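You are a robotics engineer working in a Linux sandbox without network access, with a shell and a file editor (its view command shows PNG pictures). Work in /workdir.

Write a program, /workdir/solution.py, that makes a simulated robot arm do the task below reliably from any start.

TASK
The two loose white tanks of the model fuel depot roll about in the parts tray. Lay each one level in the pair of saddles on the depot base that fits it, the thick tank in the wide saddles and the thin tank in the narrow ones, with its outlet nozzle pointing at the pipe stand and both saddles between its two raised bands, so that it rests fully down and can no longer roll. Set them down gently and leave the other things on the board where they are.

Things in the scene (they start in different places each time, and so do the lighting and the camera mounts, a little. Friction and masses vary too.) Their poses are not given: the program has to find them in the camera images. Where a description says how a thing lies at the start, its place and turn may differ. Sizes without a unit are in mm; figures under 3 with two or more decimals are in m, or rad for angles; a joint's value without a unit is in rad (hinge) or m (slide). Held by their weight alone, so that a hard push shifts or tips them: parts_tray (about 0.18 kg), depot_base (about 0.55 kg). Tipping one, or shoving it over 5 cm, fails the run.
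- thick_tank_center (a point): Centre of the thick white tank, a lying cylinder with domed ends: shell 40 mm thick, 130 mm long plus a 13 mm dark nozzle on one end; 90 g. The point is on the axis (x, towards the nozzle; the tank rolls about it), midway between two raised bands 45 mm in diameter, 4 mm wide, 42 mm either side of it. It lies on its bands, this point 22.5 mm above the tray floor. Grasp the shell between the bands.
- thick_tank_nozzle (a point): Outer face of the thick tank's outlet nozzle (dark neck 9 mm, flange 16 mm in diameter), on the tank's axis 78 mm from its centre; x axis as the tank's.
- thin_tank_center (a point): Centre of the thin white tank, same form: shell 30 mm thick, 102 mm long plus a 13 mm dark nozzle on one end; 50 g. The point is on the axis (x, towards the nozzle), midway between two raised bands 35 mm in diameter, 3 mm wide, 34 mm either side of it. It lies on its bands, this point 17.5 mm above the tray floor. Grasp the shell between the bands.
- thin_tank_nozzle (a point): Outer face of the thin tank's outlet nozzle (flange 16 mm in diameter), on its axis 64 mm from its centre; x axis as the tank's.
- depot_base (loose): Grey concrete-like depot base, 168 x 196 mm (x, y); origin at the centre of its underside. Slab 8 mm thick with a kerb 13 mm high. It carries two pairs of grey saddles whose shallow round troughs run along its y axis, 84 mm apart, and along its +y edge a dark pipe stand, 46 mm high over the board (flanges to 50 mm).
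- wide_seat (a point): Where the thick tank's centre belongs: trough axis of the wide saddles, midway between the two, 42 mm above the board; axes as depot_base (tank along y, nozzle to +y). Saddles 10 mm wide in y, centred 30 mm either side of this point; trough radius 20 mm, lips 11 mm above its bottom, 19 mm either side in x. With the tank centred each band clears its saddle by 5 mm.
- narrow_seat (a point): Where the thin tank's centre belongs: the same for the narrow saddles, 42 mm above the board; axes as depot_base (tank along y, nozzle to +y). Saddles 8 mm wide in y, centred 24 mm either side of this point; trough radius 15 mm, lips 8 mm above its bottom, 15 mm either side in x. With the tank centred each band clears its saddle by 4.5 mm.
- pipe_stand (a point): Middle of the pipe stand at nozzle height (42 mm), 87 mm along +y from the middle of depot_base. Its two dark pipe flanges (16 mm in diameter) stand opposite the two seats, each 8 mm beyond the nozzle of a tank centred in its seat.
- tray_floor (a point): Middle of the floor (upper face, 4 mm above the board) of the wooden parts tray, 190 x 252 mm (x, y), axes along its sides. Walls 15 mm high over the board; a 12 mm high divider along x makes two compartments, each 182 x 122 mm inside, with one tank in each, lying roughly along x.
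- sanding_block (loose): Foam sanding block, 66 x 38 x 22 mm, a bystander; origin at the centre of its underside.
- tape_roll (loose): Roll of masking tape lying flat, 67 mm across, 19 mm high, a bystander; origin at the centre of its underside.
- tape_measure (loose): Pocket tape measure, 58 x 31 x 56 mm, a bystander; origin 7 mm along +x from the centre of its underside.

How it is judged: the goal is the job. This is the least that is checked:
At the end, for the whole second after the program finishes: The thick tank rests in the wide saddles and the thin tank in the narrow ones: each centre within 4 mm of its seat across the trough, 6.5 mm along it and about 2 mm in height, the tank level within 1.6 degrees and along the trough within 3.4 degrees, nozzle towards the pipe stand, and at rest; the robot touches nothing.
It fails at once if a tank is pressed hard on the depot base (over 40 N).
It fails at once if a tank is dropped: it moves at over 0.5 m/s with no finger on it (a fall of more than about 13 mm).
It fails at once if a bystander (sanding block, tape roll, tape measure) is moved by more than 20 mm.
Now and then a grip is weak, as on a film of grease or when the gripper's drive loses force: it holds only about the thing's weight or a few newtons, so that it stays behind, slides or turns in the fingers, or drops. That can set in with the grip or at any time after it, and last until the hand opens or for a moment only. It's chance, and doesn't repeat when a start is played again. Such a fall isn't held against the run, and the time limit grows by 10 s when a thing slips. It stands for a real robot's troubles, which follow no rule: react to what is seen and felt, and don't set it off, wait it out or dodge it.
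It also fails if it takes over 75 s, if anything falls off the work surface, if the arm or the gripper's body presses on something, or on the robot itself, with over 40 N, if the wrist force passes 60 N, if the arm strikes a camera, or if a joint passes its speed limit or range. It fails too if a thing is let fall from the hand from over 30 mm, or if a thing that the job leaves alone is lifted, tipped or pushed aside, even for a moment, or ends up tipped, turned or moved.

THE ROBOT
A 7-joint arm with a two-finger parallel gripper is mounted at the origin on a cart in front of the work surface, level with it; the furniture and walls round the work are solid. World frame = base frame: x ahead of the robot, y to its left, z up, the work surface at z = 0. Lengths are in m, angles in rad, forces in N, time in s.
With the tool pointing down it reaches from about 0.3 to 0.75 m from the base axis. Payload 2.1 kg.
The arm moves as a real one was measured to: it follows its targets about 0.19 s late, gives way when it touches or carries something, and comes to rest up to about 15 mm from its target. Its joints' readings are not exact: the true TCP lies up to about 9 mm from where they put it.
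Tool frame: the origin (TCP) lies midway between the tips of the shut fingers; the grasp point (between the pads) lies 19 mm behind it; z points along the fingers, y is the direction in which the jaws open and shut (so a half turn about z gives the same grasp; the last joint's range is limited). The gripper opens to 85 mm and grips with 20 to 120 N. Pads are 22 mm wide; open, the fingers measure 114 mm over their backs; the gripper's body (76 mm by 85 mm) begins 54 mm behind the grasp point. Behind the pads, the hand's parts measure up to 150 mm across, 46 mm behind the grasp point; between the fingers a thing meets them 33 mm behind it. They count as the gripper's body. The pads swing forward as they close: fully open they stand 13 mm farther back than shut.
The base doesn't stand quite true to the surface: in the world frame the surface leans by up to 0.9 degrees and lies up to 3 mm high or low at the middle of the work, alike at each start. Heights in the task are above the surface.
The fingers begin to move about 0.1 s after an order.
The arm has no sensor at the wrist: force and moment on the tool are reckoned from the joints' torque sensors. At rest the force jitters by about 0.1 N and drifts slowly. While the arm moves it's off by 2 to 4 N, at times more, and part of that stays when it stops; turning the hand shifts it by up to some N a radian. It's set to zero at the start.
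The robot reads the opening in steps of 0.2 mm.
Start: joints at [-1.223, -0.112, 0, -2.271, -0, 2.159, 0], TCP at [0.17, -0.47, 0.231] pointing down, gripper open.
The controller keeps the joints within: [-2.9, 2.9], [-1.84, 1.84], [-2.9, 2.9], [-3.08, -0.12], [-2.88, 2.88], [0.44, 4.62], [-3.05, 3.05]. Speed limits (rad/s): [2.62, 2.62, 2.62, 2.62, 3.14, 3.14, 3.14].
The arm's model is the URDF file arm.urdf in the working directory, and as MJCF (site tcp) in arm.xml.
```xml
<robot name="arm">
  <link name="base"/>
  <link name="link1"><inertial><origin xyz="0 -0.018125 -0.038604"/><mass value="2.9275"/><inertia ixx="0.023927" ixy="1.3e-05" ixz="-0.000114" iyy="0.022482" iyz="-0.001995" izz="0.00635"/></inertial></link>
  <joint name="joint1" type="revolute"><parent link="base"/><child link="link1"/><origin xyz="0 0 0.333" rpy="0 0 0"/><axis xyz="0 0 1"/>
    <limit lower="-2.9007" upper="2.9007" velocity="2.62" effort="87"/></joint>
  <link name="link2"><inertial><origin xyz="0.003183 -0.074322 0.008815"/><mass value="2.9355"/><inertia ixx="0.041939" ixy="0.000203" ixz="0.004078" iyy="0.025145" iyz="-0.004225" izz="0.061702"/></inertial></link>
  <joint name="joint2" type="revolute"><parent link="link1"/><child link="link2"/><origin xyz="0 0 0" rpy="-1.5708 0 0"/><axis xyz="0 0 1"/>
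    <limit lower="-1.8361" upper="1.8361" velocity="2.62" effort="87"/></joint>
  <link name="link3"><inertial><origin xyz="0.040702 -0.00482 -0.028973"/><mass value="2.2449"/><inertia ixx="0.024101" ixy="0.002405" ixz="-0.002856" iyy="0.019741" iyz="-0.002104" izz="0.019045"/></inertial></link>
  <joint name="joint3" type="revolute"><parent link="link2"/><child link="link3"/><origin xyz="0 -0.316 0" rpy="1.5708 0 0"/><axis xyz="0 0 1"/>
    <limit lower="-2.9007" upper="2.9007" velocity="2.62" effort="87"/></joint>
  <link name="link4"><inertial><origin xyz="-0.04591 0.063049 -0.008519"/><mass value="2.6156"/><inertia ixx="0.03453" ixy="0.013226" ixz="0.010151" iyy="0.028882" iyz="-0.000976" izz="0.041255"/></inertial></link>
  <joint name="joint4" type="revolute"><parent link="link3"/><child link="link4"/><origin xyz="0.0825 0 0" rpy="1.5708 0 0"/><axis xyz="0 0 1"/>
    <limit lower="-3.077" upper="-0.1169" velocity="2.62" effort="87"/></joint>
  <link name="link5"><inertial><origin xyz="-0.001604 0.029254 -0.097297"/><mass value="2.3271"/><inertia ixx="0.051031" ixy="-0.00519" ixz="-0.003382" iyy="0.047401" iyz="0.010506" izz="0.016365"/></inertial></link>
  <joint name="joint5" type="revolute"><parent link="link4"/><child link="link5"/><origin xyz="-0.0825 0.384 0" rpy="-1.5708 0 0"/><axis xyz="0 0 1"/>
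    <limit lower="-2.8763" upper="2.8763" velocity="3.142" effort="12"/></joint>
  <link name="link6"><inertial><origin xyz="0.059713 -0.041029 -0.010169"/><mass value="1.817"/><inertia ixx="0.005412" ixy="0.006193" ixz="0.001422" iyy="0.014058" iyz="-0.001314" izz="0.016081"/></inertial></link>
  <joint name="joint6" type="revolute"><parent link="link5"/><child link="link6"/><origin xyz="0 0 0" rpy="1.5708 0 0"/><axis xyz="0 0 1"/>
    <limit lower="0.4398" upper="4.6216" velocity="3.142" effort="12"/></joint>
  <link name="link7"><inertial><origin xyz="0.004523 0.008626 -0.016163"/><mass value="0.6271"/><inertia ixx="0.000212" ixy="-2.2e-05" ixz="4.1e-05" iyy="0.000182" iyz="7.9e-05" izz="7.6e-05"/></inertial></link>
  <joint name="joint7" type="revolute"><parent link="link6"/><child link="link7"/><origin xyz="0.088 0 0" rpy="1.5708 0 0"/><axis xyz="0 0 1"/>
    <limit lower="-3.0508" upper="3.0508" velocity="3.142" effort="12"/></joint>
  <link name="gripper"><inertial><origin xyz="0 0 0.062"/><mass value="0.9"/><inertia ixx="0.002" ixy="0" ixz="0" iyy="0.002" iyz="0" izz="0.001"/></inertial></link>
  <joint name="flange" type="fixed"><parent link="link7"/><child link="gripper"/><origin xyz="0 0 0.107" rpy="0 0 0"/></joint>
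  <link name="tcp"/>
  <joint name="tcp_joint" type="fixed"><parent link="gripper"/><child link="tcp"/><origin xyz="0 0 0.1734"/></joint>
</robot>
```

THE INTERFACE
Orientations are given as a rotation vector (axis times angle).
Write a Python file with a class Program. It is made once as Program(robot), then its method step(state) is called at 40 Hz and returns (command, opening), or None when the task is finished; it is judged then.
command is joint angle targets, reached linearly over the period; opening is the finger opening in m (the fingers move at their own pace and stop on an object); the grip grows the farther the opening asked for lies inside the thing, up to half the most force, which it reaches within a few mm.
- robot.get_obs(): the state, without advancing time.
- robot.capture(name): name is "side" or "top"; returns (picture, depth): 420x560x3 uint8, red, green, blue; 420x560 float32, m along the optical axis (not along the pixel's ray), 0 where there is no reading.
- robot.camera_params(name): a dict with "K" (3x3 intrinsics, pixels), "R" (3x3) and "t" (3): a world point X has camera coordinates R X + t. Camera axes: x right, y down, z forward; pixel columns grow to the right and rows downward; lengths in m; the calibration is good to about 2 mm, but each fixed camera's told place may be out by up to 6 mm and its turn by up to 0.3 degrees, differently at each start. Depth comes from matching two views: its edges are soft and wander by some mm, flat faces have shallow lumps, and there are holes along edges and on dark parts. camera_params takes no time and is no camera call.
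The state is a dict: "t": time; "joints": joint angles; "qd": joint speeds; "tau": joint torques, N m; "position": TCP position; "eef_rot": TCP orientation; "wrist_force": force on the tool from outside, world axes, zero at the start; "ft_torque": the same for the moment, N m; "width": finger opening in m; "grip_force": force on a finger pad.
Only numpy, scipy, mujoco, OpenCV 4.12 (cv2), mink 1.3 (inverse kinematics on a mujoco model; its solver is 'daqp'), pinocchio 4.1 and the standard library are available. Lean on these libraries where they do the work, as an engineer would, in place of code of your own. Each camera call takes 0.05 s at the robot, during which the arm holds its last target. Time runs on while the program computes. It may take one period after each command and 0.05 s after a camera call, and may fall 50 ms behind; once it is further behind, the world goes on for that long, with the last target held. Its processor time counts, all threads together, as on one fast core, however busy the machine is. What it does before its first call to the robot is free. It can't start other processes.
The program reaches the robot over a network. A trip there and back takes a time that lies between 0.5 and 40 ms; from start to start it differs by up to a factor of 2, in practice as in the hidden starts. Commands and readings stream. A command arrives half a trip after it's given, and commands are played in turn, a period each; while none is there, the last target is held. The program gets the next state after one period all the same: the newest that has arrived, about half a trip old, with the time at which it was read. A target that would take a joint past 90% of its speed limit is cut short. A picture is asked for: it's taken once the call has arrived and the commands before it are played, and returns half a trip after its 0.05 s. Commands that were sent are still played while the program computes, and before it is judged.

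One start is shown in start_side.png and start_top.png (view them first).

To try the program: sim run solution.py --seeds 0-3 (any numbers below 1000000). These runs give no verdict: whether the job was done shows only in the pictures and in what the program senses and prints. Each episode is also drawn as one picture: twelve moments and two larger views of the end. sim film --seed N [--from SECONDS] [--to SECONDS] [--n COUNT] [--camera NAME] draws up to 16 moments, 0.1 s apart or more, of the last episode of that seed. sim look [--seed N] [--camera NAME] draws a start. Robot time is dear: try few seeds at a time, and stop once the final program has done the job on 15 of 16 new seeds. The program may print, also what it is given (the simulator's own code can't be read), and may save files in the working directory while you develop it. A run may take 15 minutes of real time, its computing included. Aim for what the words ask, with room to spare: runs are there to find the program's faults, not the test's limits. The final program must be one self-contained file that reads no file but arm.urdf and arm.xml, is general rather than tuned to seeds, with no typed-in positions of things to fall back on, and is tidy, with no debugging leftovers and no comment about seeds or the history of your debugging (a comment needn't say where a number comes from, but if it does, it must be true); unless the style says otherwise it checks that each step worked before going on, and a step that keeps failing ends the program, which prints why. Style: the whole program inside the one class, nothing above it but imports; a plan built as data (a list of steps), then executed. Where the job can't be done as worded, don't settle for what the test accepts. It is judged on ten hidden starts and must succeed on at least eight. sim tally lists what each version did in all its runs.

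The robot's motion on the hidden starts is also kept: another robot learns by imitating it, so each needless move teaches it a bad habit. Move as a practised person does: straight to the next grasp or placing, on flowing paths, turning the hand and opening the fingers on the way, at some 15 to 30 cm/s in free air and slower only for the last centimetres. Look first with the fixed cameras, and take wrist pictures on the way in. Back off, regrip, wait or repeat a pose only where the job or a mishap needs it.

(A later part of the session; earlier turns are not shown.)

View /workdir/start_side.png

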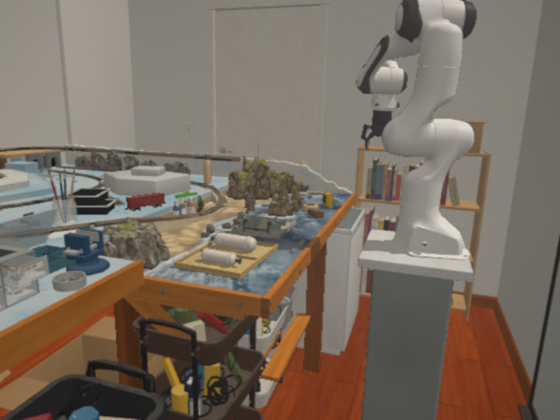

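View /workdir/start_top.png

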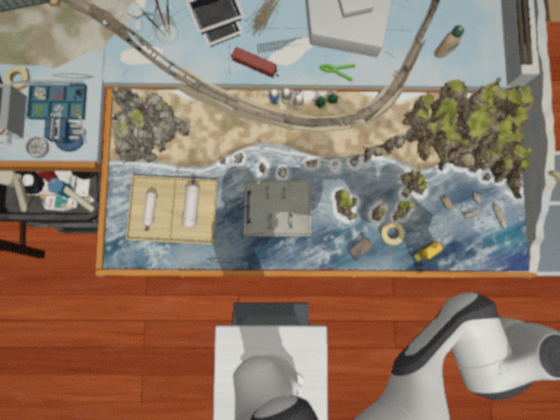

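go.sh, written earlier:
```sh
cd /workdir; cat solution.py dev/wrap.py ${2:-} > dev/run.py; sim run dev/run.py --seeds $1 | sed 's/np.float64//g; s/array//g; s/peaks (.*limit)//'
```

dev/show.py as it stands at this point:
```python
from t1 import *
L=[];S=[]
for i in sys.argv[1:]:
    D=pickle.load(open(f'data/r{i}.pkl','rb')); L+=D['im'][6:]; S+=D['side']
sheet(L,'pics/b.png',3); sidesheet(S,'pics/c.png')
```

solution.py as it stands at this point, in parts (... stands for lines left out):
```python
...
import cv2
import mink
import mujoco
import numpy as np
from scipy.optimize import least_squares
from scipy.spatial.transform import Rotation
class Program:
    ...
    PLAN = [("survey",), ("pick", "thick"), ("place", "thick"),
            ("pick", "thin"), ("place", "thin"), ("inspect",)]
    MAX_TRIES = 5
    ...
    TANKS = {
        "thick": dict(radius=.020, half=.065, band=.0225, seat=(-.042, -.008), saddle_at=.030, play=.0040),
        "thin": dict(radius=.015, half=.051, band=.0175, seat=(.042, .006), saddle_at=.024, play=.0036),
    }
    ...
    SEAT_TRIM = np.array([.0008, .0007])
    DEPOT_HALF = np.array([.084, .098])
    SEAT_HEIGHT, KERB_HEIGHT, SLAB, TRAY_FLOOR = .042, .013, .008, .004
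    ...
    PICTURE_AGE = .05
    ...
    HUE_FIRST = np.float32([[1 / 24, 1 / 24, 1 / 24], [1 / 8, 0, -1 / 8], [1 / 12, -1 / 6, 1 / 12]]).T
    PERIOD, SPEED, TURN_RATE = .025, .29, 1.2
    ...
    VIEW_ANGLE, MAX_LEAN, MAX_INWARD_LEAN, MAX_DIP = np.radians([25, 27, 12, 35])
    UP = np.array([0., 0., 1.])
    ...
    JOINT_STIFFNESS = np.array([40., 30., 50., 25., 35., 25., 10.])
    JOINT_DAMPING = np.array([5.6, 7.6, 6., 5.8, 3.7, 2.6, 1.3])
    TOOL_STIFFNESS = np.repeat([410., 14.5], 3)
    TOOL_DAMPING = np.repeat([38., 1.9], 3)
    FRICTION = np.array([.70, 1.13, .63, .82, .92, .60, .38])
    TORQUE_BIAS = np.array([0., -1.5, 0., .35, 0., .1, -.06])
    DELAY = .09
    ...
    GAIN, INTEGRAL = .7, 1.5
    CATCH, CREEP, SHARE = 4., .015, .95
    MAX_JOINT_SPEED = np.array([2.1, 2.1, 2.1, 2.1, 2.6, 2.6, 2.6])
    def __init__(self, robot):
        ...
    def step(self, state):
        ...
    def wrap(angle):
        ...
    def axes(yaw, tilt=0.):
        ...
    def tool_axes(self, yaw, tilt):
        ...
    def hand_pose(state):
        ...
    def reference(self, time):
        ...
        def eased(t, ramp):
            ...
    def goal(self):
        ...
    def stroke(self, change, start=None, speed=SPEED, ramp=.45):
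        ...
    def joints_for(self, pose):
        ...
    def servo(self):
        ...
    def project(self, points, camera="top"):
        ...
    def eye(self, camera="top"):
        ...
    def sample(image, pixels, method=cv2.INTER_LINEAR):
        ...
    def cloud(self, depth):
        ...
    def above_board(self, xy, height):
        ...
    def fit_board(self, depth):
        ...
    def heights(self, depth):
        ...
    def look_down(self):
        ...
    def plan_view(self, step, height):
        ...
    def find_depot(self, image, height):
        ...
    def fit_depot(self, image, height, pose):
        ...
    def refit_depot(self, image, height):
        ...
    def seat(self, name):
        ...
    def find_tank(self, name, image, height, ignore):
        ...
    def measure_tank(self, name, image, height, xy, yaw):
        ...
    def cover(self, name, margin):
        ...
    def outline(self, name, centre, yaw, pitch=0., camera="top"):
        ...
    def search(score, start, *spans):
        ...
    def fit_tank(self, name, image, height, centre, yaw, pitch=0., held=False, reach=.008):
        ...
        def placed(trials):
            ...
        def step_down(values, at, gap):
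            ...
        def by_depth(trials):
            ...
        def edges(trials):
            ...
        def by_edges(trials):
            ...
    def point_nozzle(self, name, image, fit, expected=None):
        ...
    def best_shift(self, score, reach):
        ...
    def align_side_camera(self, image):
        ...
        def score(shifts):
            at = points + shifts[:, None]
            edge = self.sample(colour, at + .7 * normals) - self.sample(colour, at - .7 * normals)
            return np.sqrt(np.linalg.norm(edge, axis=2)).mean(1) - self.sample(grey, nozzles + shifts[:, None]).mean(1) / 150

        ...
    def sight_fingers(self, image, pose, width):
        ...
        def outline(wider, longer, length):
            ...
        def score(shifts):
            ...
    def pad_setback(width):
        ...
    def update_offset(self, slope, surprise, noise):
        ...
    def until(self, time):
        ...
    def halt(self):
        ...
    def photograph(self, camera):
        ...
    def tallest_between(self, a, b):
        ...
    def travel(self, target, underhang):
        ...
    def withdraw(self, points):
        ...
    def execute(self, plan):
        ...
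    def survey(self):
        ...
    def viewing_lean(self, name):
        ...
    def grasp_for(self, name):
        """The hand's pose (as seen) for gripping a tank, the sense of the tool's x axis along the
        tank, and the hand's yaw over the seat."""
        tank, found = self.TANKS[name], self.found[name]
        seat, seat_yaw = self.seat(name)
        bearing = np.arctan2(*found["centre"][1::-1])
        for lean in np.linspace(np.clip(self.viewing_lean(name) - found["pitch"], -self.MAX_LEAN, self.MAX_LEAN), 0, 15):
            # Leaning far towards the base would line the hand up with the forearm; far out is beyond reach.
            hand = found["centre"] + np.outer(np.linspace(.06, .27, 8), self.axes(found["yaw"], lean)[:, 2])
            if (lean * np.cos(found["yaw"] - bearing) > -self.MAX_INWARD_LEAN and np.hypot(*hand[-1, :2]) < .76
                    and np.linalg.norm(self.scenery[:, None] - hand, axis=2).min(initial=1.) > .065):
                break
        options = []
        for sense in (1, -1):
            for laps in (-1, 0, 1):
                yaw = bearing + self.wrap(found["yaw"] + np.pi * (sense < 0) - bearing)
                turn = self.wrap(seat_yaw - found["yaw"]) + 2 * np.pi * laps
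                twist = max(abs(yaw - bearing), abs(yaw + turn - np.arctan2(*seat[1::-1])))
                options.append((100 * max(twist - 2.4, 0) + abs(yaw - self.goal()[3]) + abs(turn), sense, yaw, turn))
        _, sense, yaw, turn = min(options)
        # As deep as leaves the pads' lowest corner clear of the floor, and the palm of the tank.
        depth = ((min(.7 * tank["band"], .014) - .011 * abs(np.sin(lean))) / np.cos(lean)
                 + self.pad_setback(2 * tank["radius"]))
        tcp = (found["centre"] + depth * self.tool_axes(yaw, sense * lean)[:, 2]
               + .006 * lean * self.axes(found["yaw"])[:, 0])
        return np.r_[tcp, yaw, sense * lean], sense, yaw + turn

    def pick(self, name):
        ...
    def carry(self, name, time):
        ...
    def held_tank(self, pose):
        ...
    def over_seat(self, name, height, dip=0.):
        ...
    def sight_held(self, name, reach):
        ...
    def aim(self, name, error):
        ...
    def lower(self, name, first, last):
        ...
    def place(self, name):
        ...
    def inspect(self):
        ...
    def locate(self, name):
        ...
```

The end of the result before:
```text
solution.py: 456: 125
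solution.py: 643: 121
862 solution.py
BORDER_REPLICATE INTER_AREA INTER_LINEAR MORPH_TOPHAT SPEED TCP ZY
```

```bash
cd /workdir && python - <<'E'
s=open('solution.py').read()
def rep(a,b):
    global s
    assert s.count(a)==1,a
    s=s.replace(a,b)
rep('''            return np.sqrt(np.linalg.norm(edge, axis=2)).mean(1) - self.sample(grey, nozzles + shifts[:, None]).mean(1) / 150
''','''            nozzle = self.sample(grey, nozzles + shifts[:, None])
            return np.sqrt(np.linalg.norm(edge, axis=2)).mean(1) - nozzle.mean(1) / 150
''')
rep('''        for lean in np.linspace(np.clip(self.viewing_lean(name) - found["pitch"], -self.MAX_LEAN, self.MAX_LEAN), 0, 15):
''','''        wanted = np.clip(self.viewing_lean(name) - found["pitch"], -self.MAX_LEAN, self.MAX_LEAN)
        for lean in np.linspace(wanted, 0, 15):
''')
open('solution.py','w').write(s)
E
md5sum solution.py; sim run solution.py --seeds 100-103
```

```text
5939d56d6190304334047d73451f8c91  solution.py
seed 100: ran (20.31 s, 0.85 s of it while the program computed)
  peaks (forces smoothed over 0.04 s; joint_speed as a share of its limit): {'wrist_N': 4.68, 'joint_speed': 0.63}
  printed:
    The thick tank shows -0.7 mm along and 0.0 mm across from its seat, -0.6 degrees askew.
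    The thin tank shows -3.0 mm along and -0.7 mm across from its seat, -0.3 degrees askew.
    Both tanks lie in their saddles.
seed 101: ran (20.06 s, 0.78 s of it while the program computed)
  peaks (forces smoothed over 0.04 s; joint_speed as a share of its limit): {'wrist_N': 4.27, 'joint_speed': 0.58}
  printed:
    The thick tank shows 1.3 mm along and 0.1 mm across from its seat, 0.3 degrees askew.
    The thin tank shows 0.8 mm along and 0.6 mm across from its seat, 0.9 degrees askew.
    Both tanks lie in their saddles.
seed 102: ran (26.72 s, 1.02 s of it while the program computed)
  peaks (forces smoothed over 0.04 s; joint_speed as a share of its limit): {'wrist_N': 5.84, 'joint_speed': 0.36}
  printed:
    The thick tank shows -0.3 mm along and 0.3 mm across from its seat, -0.3 degrees askew.
    The thin tank shows -3.6 mm along and 0.3 mm across from its seat, -1.4 degrees askew.
    17.9 s, inspect: the thin tank is not down in its saddles
    The thick tank shows -0.3 mm along and 0.3 mm across from its seat, 0.0 degrees askew.
    The thin tank shows -1.0 mm along and -0.1 mm across from its seat, -0.6 degrees askew.
    Both tanks lie in their saddles.
seed 103: ran (19.63 s, 0.8 s of it while the program computed)
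  peaks (forces smoothed over 0.04 s; joint_speed as a share of its limit): {'wrist_N': 4.07, 'joint_speed': 0.64}
  printed:
    The thick tank shows 1.4 mm along and -0.8 mm across from its seat, -0.3 degrees askew.
    The thin tank shows -0.2 mm along and -0.7 mm across from its seat, -0.9 degrees askew.
    Both tanks lie in their saddles.
seed 100 drawn, picture: /workdir/pics/film_42_100.png
seed 101 drawn, picture: /workdir/pics/film_42_101.png
seed 102 drawn, picture: /workdir/pics/film_42_102.png
seed 103 drawn, picture: /workdir/pics/film_42_103.png
4 run
```

View /workdir/pics/film_42_102.png

View /workdir/pics/film_42_100.png

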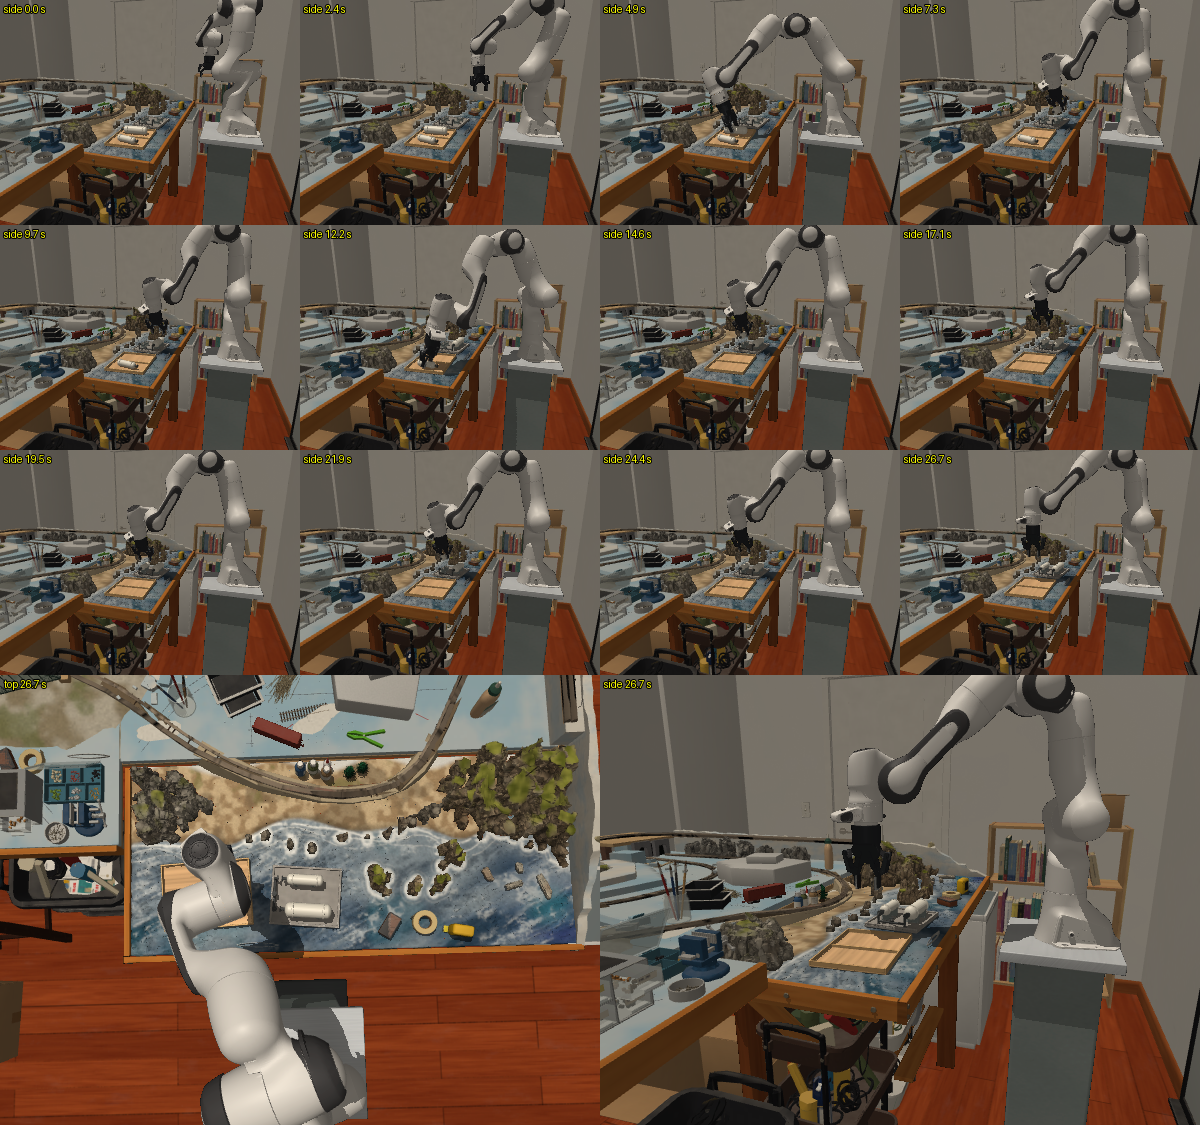

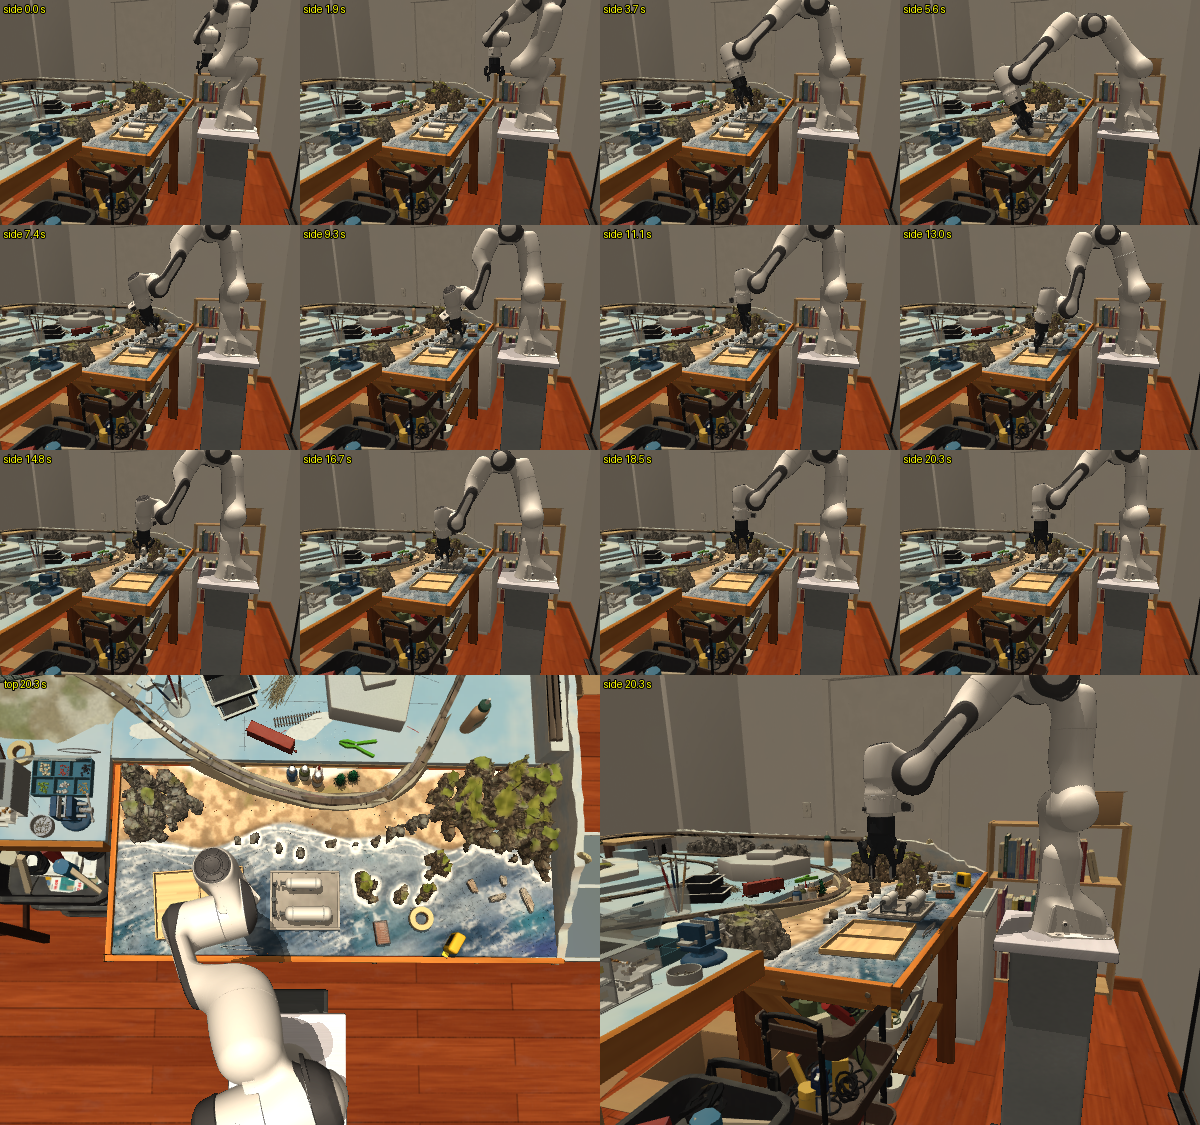

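```bash
cd /workdir && sed -i 's/cat solution.py/cat ${SRC:-solution.py}/' dev/go.sh && SRC=dev/sol_dbg.py bash dev/go.sh 100,102 | grep -v measured; ls -t data | head -30; cat dev/log.py
```

```text
seed 100: ran (20.32 s, 0.87 s of it while the program computed)
  : {'wrist_N': 5.98, 'joint_speed': 0.63}
  printed:
    4.4 ('fingers', ([ 2.6, -1.6]), 0.97)
    7.9 ('held', ([-2. ,  2.6,  0. ]), 'seat', ([ 3.8,  3. , 43. ]), (1.0), (0.9), (1.0), 'raised', 5)
    8.4 ('held', ([-1.3, -1.6,  0. ]), 'seat', ([-1.3,  1.5, 28.2]), (1.0), (0.96), (1.0), 'raised', 3)
    9.4 ('touch', (-0.4), (9.2), 'noise', (1.0))
    11.8 ('fingers', ([0.6, 0.2]), 0.98)
    15.3 ('held', ([0.7, 2.4, 0. ]), 'seat', ([ 2.3, -0.7, 49.3]), (1.0), (0.83), (1.0), 'raised', 0)
    17.1 ('touch', (-1.2), (6.4), 'noise', (2.0))
    Both tanks lie in their saddles.
    18.9 ('depot moved', ([-0. ,  0. , -0.1])) ('nozzle', ([ 0.33, -0.23])) ('thick', 'along -1.0 across -0.3 yaw -0.3 edged 1.00 depth 0.83') ('nozzle', ([ 0.33, -0.23])) ('thin', 'along -3.0 across -0.7 yaw -0.3 edged 0.99 depth 0.68')
    id 460078 offset [6.7 3.4 2.2] depot [ 0.463 -0.053  0.013]
seed 102: ran (19.39 s, 0.91 s of it while the program computed)
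  : {'wrist_N': 5.53, 'joint_speed': 0.36}
  printed:
    4.2 ('fingers', ([-2.4, -0.6]), 0.95)
    7.6 ('held', ([-6.3, 12.3,  0. ]), 'seat', ([12.5,  8. , 43.3]), (1.0), (0.94), (1.0), 'raised', 2)
    8.0 ('held', ([ 0.3, -1.3,  0. ]), 'seat', ([ 2.1,  1.5, 28.4]), (1.0), (0.9), (1.0), 'raised', -2)
    8.9 ('touch', (2.0), (3.5), 'noise', (0.8))
    11.3 ('fingers', ([ 1.6, -0.6]), 0.95)
    14.7 ('held', ([0.7, 6.6, 0. ]), 'seat', ([ 6.4, -0.1, 46.1]), (1.0), (0.67), (1.0), 'raised', 0)
    16.1 ('touch', (0.1), (6.5), 'noise', (1.3))
    Both tanks lie in their saddles.
    18.0 ('depot moved', ([ 0. , -0.3,  0.5])) ('nozzle', ([ 0.43, -0.2 ])) ('thick', 'along -0.7 across -0.1 yaw 0.0 edged 1.00 depth 0.84') ('nozzle', ([ 0.51, -0.25])) ('thin', 'along -3.0 across 0.0 yaw -1.4 edged 1.00 depth 0.87')
    id 458428 offset [-0.3 -9.4 -4. ] depot [ 4.690e-01 -5.000e-03  6.198e+00]
seed 100 drawn, picture: /workdir/pics/film_44_100.png
seed 102 drawn, picture: /workdir/pics/film_44_102.png
2 run
r460078.pkl
r458428.pkl
r452071.pkl
probe
r454850.pkl
r462806.pkl
r449083.pkl
r438331.pkl
r461160.pkl
r471483.pkl
old
x_e0.npy
x_e1.npy
e0.pkl
e1.pkl
s7.pkl
s6.pkl
s5.pkl
s4.pkl
s3.pkl
s0.pkl
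s1.pkl
s2.pkl
import pickle,sys,numpy as np
np.set_printoptions(precision=1,suppress=True,linewidth=220)
D=pickle.load(open(f'data/r{sys.argv[1]}.pkl','rb')); a,b,k=map(float,sys.argv[2:5])
for l in [l for l in D['log'] if a<l['t']<b][::int(k)]:
    print('%.2f'%l['t'],l['position']*1000,(l['position']-l['ref'][:3])*1000,'F',l['wrist_force'],'q4 %.2f'%l['joints'][3],'qd %.1f'%abs(l['qd']).max(),abs(l['qd']).argmax(),'w %.1f'%(l['width']*1000),round(l['grip_force']),'Y'*int(l['y']))
if len(sys.argv)>5: print([(p[0],round(p[2]['t'],3),round(p[3]['t'],3)) for p in D['pics']])
```

```bash
cd /workdir && ls dev; cat > dev/rep.py <<'E'
import pickle,sys,numpy as np,cv2
sys.path.insert(0,'dev')
from sol_dbg import Program
class R:
    def __init__(s,D): s.D=D; s.i=0; s.last=D['log'][0]
    def camera_params(s,n): return {k:v for k,v in s.D[n+'_p'].items() if k!='shift'}
    def get_obs(s): return s.last
    def capture(s,n):
        p=s.D['pics'][s.i]; assert p[0]==n,(p[0],n); s.i+=1; s.last=p[3]; return p[1]
def run(i,show=True):
    D=pickle.load(open(f'data/r{i}.pkl','rb')); r=R(D)
    class P(Program):
        def __init__(s,r): s.dbg=[];s.dbgim=[];s.dbgside=[]; s.h=[]; super().__init__(r)
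        def sight_held(s,name,reach):
            o=super().sight_held(name,reach); s.h.append(s.dbgim[-1])
            pose=s.hand_pose(s.state); c,y,p=s.held_tank(pose); sg=(s.seat(name)[0]-s.eye())@s.axes(y)
            s.dbg.append(('pitch %.0f'%np.degrees(p),'hold',(s.held['hold']*1e3).round(1),'sight %.0f'%np.degrees(np.arctan2(sg[0],-sg[2]))))
            return o
    p=P(r); L=D['log']
    for k,l in enumerate(L+[L[-1]]*3):
        # the logged state after a capture is the later reading
        nxt=D['pics'][r.i] if r.i<len(D['pics']) else None
        st=l
        if nxt is not None and k>0 and abs(nxt[3]['t']-l['t'])<1e-6: st=nxt[2]
        r.last=st
        c=p.step(st)
        if p.dbg and show and k>0: print('%.1f'%l['t'],*p.dbg)
        p.dbg.clear()
        if c is None: break
    return p
if __name__=='__main__':
    rows=[]
    for i in sys.argv[1:]:
        print(i)
        p=run(i); row=[]
        for im,pts,vis,st in [p.h[0],p.h[-1],p.dbgim[-2],p.dbgim[-1]]:
            c=np.int32((pts.min(0)+pts.max(0))/2)-[32,24]; Z=7
            t=cv2.resize(im[c[1]:c[1]+48,c[0]:c[0]+64].astype(np.uint8)[...,::-1],None,fx=Z,fy=Z,interpolation=cv2.INTER_NEAREST)
            for q in pts: cv2.circle(t,tuple(np.int32((q-c+.5)*Z)),1,(0,0,255),-1)
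            row.append(t)
        rows.append(np.hstack(row))
    cv2.imwrite('pics/rep.png',np.vstack(rows))
E
python dev/rep.py 460078 458428 | sed 's/np.float64//g; s/array//g'
```

```text
arm.py
cat.py
exp.py
extra.py
f1.py
f2.py
go.sh
grab.py
idn.py
log.py
mis.py
p2.py
per.py
probe.py
rec.py
rec2.py
run.py
show.py
sol_dbg.py
sol_v1.py
t1.py
t2.py
t3.py
t4.py
t5.py
tune.py
turn.py
v1.py
v2.py
v3.py
v4.py
v5.py
v6.py
wrap.py
460078
4.4 ('fingers', ([ 2.6, -1.6]), 0.97)
7.9 ('held', ([-2. ,  2.6,  0. ]), 'seat', ([ 3.8,  3. , 43. ]), (1.0), (0.9), (1.0), 'raised', 5) ('pitch -0', 'hold', ([-2.7, -0. , -9.8]), 'sight -2')
8.4 ('held', ([-1.3, -1.6,  0. ]), 'seat', ([-1.3,  1.5, 28.2]), (1.0), (0.96), (1.0), 'raised', 3) ('pitch -0', 'hold', ([-2.7, -0. , -9.8]), 'sight -2')
9.4 ('touch', (-0.4), (9.2), 'noise', (1.0))
11.8 ('fingers', ([0.6, 0.2]), 0.98)
15.3 ('held', ([0.7, 2.4, 0. ]), 'seat', ([ 2.3, -0.7, 49.3]), (1.0), (0.83), (1.0), 'raised', 0) ('pitch -15', 'hold', ([  1. ,   0. , -10.2]), 'sight -2')
17.1 ('touch', (-1.2), (6.4), 'noise', (2.0))
Both tanks lie in their saddles.
18.9 ('depot moved', ([-0. ,  0. , -0.1])) ('nozzle', ([ 0.33, -0.23])) ('thick', 'along -1.0 across -0.3 yaw -0.3 edged 1.00 depth 0.83') ('nozzle', ([ 0.33, -0.23])) ('thin', 'along -3.0 across -0.7 yaw -0.3 edged 0.99 depth 0.68')
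458428
4.2 ('fingers', ([-2.4, -0.6]), 0.95)
7.6 ('held', ([-6.3, 12.3,  0. ]), 'seat', ([12.5,  8. , 43.3]), (1.0), (0.94), (1.0), 'raised', 2) ('pitch 0', 'hold', ([ -2.3,  -0. , -10.3]), 'sight 1')
8.0 ('held', ([ 0.3, -1.3,  0. ]), 'seat', ([ 2.1,  1.5, 28.4]), (1.0), (0.9), (1.0), 'raised', -2) ('pitch -0', 'hold', ([ -2.3,  -0. , -10.3]), 'sight 1')
8.9 ('touch', (2.0), (3.5), 'noise', (0.8))
11.3 ('fingers', ([ 1.6, -0.6]), 0.95)
14.7 ('held', ([0.7, 6.6, 0. ]), 'seat', ([ 6.4, -0.1, 46.1]), (1.0), (0.67), (1.0), 'raised', 0) ('pitch -7', 'hold', ([-1.8, -0. , -9.1]), 'sight 1')
16.1 ('touch', (0.1), (6.5), 'noise', (1.3))
Both tanks lie in their saddles.
17.9 ('depot moved', ([ 0. , -0.3,  0.5])) ('nozzle', ([ 0.43, -0.2 ])) ('thick', 'along -0.7 across -0.1 yaw 0.0 edged 1.00 depth 0.84') ('nozzle', ([ 0.51, -0.25])) ('thin', 'along -3.0 across 0.0 yaw -1.4 edged 1.00 depth 0.87')
```

View /workdir/pics/rep.png

```bash
cd /workdir && python dev/log.py 460078 15.1 17.5 4; python dev/log.py 458428 14.4 16.6 4 1
```

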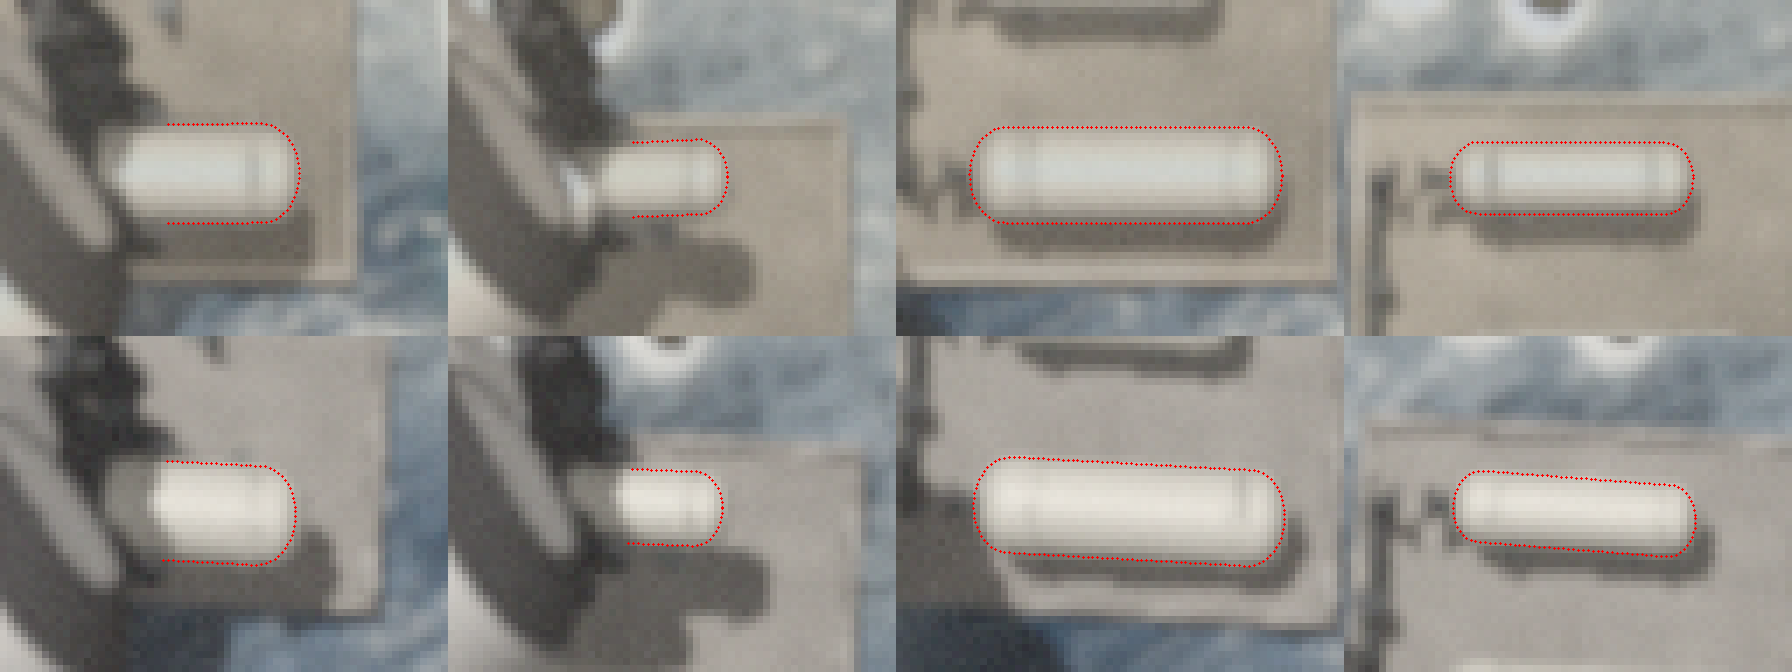

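```text
15.12 [511.8 -42.   86.7] [ 0.1  0.3 -0.2] F [-0.9  0.8  0.5] q4 -2.31 qd 0.3 6 w 28.3 59 
15.22 [512.1 -44.9  80.6] [ 0.  -0.1 -0.3] F [-0.7  0.   0.3] q4 -2.30 qd 0.1 1 w 28.3 59 
15.37 [512.1 -44.5  75. ] [-0.   0.4 -0.4] F [-1.2  0.7  0.3] q4 -2.30 qd 0.1 5 w 28.3 59 
15.47 [512.5 -44.4  73.4] [0.4 0.5 0.2] F [-1.   1.3  0.8] q4 -2.30 qd 0.1 5 w 28.3 59 
15.57 [512.3 -44.9  70.8] [0.5 0.7 0.4] F [-0.9  0.8  1.6] q4 -2.31 qd 0.3 6 w 28.3 59 
15.67 [511.7 -46.3  66.6] [0.2 0.  0.5] F [-0.9  0.4  1.7] q4 -2.31 qd 0.4 6 w 28.3 59 
15.77 [511.5 -47.1  61.4] [ 0.  -0.8  0.2] F [-0.6  0.   1.8] q4 -2.32 qd 0.4 6 w 28.3 59 
15.87 [511.5 -46.7  56. ] [ 0.1 -0.7 -0.2] F [0.1 0.6 1.9] q4 -2.33 qd 0.4 6 w 28.3 59 
15.97 [511.5 -45.8  50.7] [ 0.1 -0.2 -0.4] F [-0.1  0.8  0.9] q4 -2.33 qd 0.5 6 w 28.3 59 
16.07 [511.6 -45.   45.8] [ 0.2  0.2 -0.4] F [-0.8  0.1  0.8] q4 -2.34 qd 0.5 6 w 28.3 59 
16.17 [511.6 -44.7  41.6] [ 0.2  0.2 -0.1] F [-0.6  0.2  0.8] q4 -2.34 qd 0.4 6 w 28.3 59 
16.27 [511.6 -45.   38.3] [ 0.2 -0.2  0.1] F [-0.5  0.5  1.1] q4 -2.34 qd 0.2 6 w 28.3 59 
16.37 [511.6 -45.2  35.7] [ 0.2 -0.5  0.2] F [-0.3  0.6  1.3] q4 -2.35 qd 0.1 5 w 28.3 59 
16.47 [511.5 -44.9  33.7] [ 0.1 -0.2  0. ] F [-0.1  0.9  1.3] q4 -2.35 qd 0.0 1 w 28.3 59 
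16.57 [511.3 -44.5  32. ] [-0.1  0.1 -0.1] F [0.  0.5 1.5] q4 -2.35 qd 0.0 1 w 28.3 59 
16.67 [511.1 -44.4  30.4] [-0.3  0.3 -0.1] F [0.3 0.8 1.4] q4 -2.35 qd 0.0 6 w 28.3 59 
16.77 [511.  -44.2  28.8] [-0.4  0.5 -0.1] F [0.3 0.8 1.5] q4 -2.35 qd 0.0 5 w 28.3 59 
16.87 [511.4 -43.8  27.6] [-0.   0.8  0.3] F [0.6 0.9 2. ] q4 -2.35 qd 0.0 5 w 28.3 59 
16.97 [512.  -43.8  26.8] [0.6 0.8 1.1] F [0.7 1.  2.7] q4 -2.34 qd 0.0 5 w 28.3 59 
17.07 [512.6 -44.1  26.1] [0. 0. 0.] F [-1.3  1.9  7.7] q4 -2.34 qd 0.0 4 w 28.3 60 
17.17 [512.8 -44.1  26.2] [0.2 0.  0.1] F [-2.2  1.1  4.3] q4 -2.34 qd 0.1 5 w 28.3 59 
17.27 [513.2 -44.3  26.6] [ 0.7 -0.2  0.5] F [-0.3  1.   1.3] q4 -2.34 qd 0.0 5 w 41.6 0 
17.37 [513.2 -44.3  26.6] [ 0.7 -0.2  0.5] F [0.1 1.1 1.6] q4 -2.34 qd 0.0 4 w 48.0 0 
17.47 [512.9 -44.4  27. ] [ 0.3 -0.3  0.1] F [0.1 1.  0.5] q4 -2.34 qd 0.1 5 w 48.0 0 
14.42 [512.1  -1.4  85.9] [ 0.4  0.6 -0.1] F [ 1.6 -1.9 -0.6] q4 -2.27 qd 0.3 6 w 28.3 59 
14.52 [512.3 -10.   79. ] [ 0.  -0.1 -0.1] F [ 1.7 -0.3 -0.3] q4 -2.26 qd 0.2 1 w 28.3 59 
14.62 [512.3 -11.8  73.5] [-0.1 -0.4 -0.1] F [ 1.4  0.  -0.4] q4 -2.26 qd 0.1 1 w 28.3 59 
14.77 [512.4 -10.9  69.3] [0.1 0.5 0.1] F [ 1.2 -0.   0.2] q4 -2.26 qd 0.0 5 w 28.3 59 
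14.87 [512.7 -11.3  67.4] [0.4 0.9 0.5] F [1.6 0.3 0.3] q4 -2.26 qd 0.1 5 w 28.3 59 
14.97 [512.4 -13.8  63.7] [0.4 0.7 0.4] F [ 1.1 -0.1 -0. ] q4 -2.27 qd 0.2 5 w 28.3 59 
15.07 [511.9 -16.9  58.6] [ 0.2 -0.1  0.1] F [ 0.6 -0.4 -0.6] q4 -2.28 qd 0.2 5 w 28.3 59 
15.17 [511.7 -18.2  53.3] [ 0.  -0.7 -0.2] F [ 0.8 -0.4 -0.4] q4 -2.28 qd 0.2 5 w 28.3 59 
15.27 [511.8 -17.9  48.3] [ 0.1 -0.6 -0.2] F [ 0.6 -0.1 -0.4] q4 -2.29 qd 0.2 5 w 28.3 59 
15.37 [511.9 -17.1  43.6] [ 0.2  0.  -0. ] F [ 0.5 -0.3  0.1] q4 -2.29 qd 0.2 5 w 28.3 59 
15.47 [511.9 -16.6  39.7] [0.2 0.4 0.1] F [ 0.8 -0.6 -0.3] q4 -2.29 qd 0.2 5 w 28.3 59 
15.57 [512.  -16.6  36.5] [0.2 0.3 0.2] F [ 0.8 -0.6  0.3] q4 -2.29 qd 0.1 5 w 28.3 59 
15.67 [512. -17.  34.] [ 0.3 -0.   0.2] F [ 0.9 -0.5  0.2] q4 -2.29 qd 0.0 5 w 28.3 59 
15.77 [511.7 -16.7  32.2] [-0.   0.2 -0. ] F [ 0.8 -0.4  0.3] q4 -2.29 qd 0.0 1 w 28.3 59 
15.87 [511.5 -16.5  30.5] [-0.3  0.4 -0. ] F [ 1.1 -0.6  0.4] q4 -2.29 qd 0.0 1 w 28.3 59 
15.97 [511.4 -16.3  29. ] [-0.4  0.6  0.1] F [ 1.3 -0.3  0.5] q4 -2.29 qd 0.0 6 w 28.3 59 
16.07 [511.2 -16.2  27.5] [-0.5  0.7  0.1] F [ 1.2 -0.2  0.5] q4 -2.29 qd 0.0 1 w 28.3 59 
16.17 [511.2 -16.4  26.3] [ 0.1 -0.1  0. ] F [-1.3  1.1  4.3] q4 -2.29 qd 0.0 4 w 28.3 60 
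16.27 [511.1 -16.4  26.3] [ 0.  -0.1  0. ] F [ 1.  -0.1  1. ] q4 -2.29 qd 0.0 3 w 30.7 0 
16.37 [511.2 -16.4  26.4] [ 0.1 -0.1  0.1] F [ 0.9 -0.3  1. ] q4 -2.29 qd 0.0 5 w 45.3 0 
16.47 [511.2 -16.4  26.4] [ 0.1 -0.1  0. ] F [ 0.9 -0.1  0.5] q4 -2.29 qd 0.0 1 w 48.0 0 
16.57 [511.9 -16.6  29.7] [ 0.8 -0.3  0. ] F [ 1.3  0.2 -1.3] q4 -2.30 qd 0.2 1 w 48.0 0 
[('top', 0.0, 0.05), ('top', 0.05, 0.1), ('side', 0.1, 0.15), ('side', 4.158, 4.217), ('top', 7.542, 7.592), ('top', 7.992, 8.042), ('side', 11.267, 11.317), ('top', 14.642, 14.692), ('top', 17.967, 18.017)]
```

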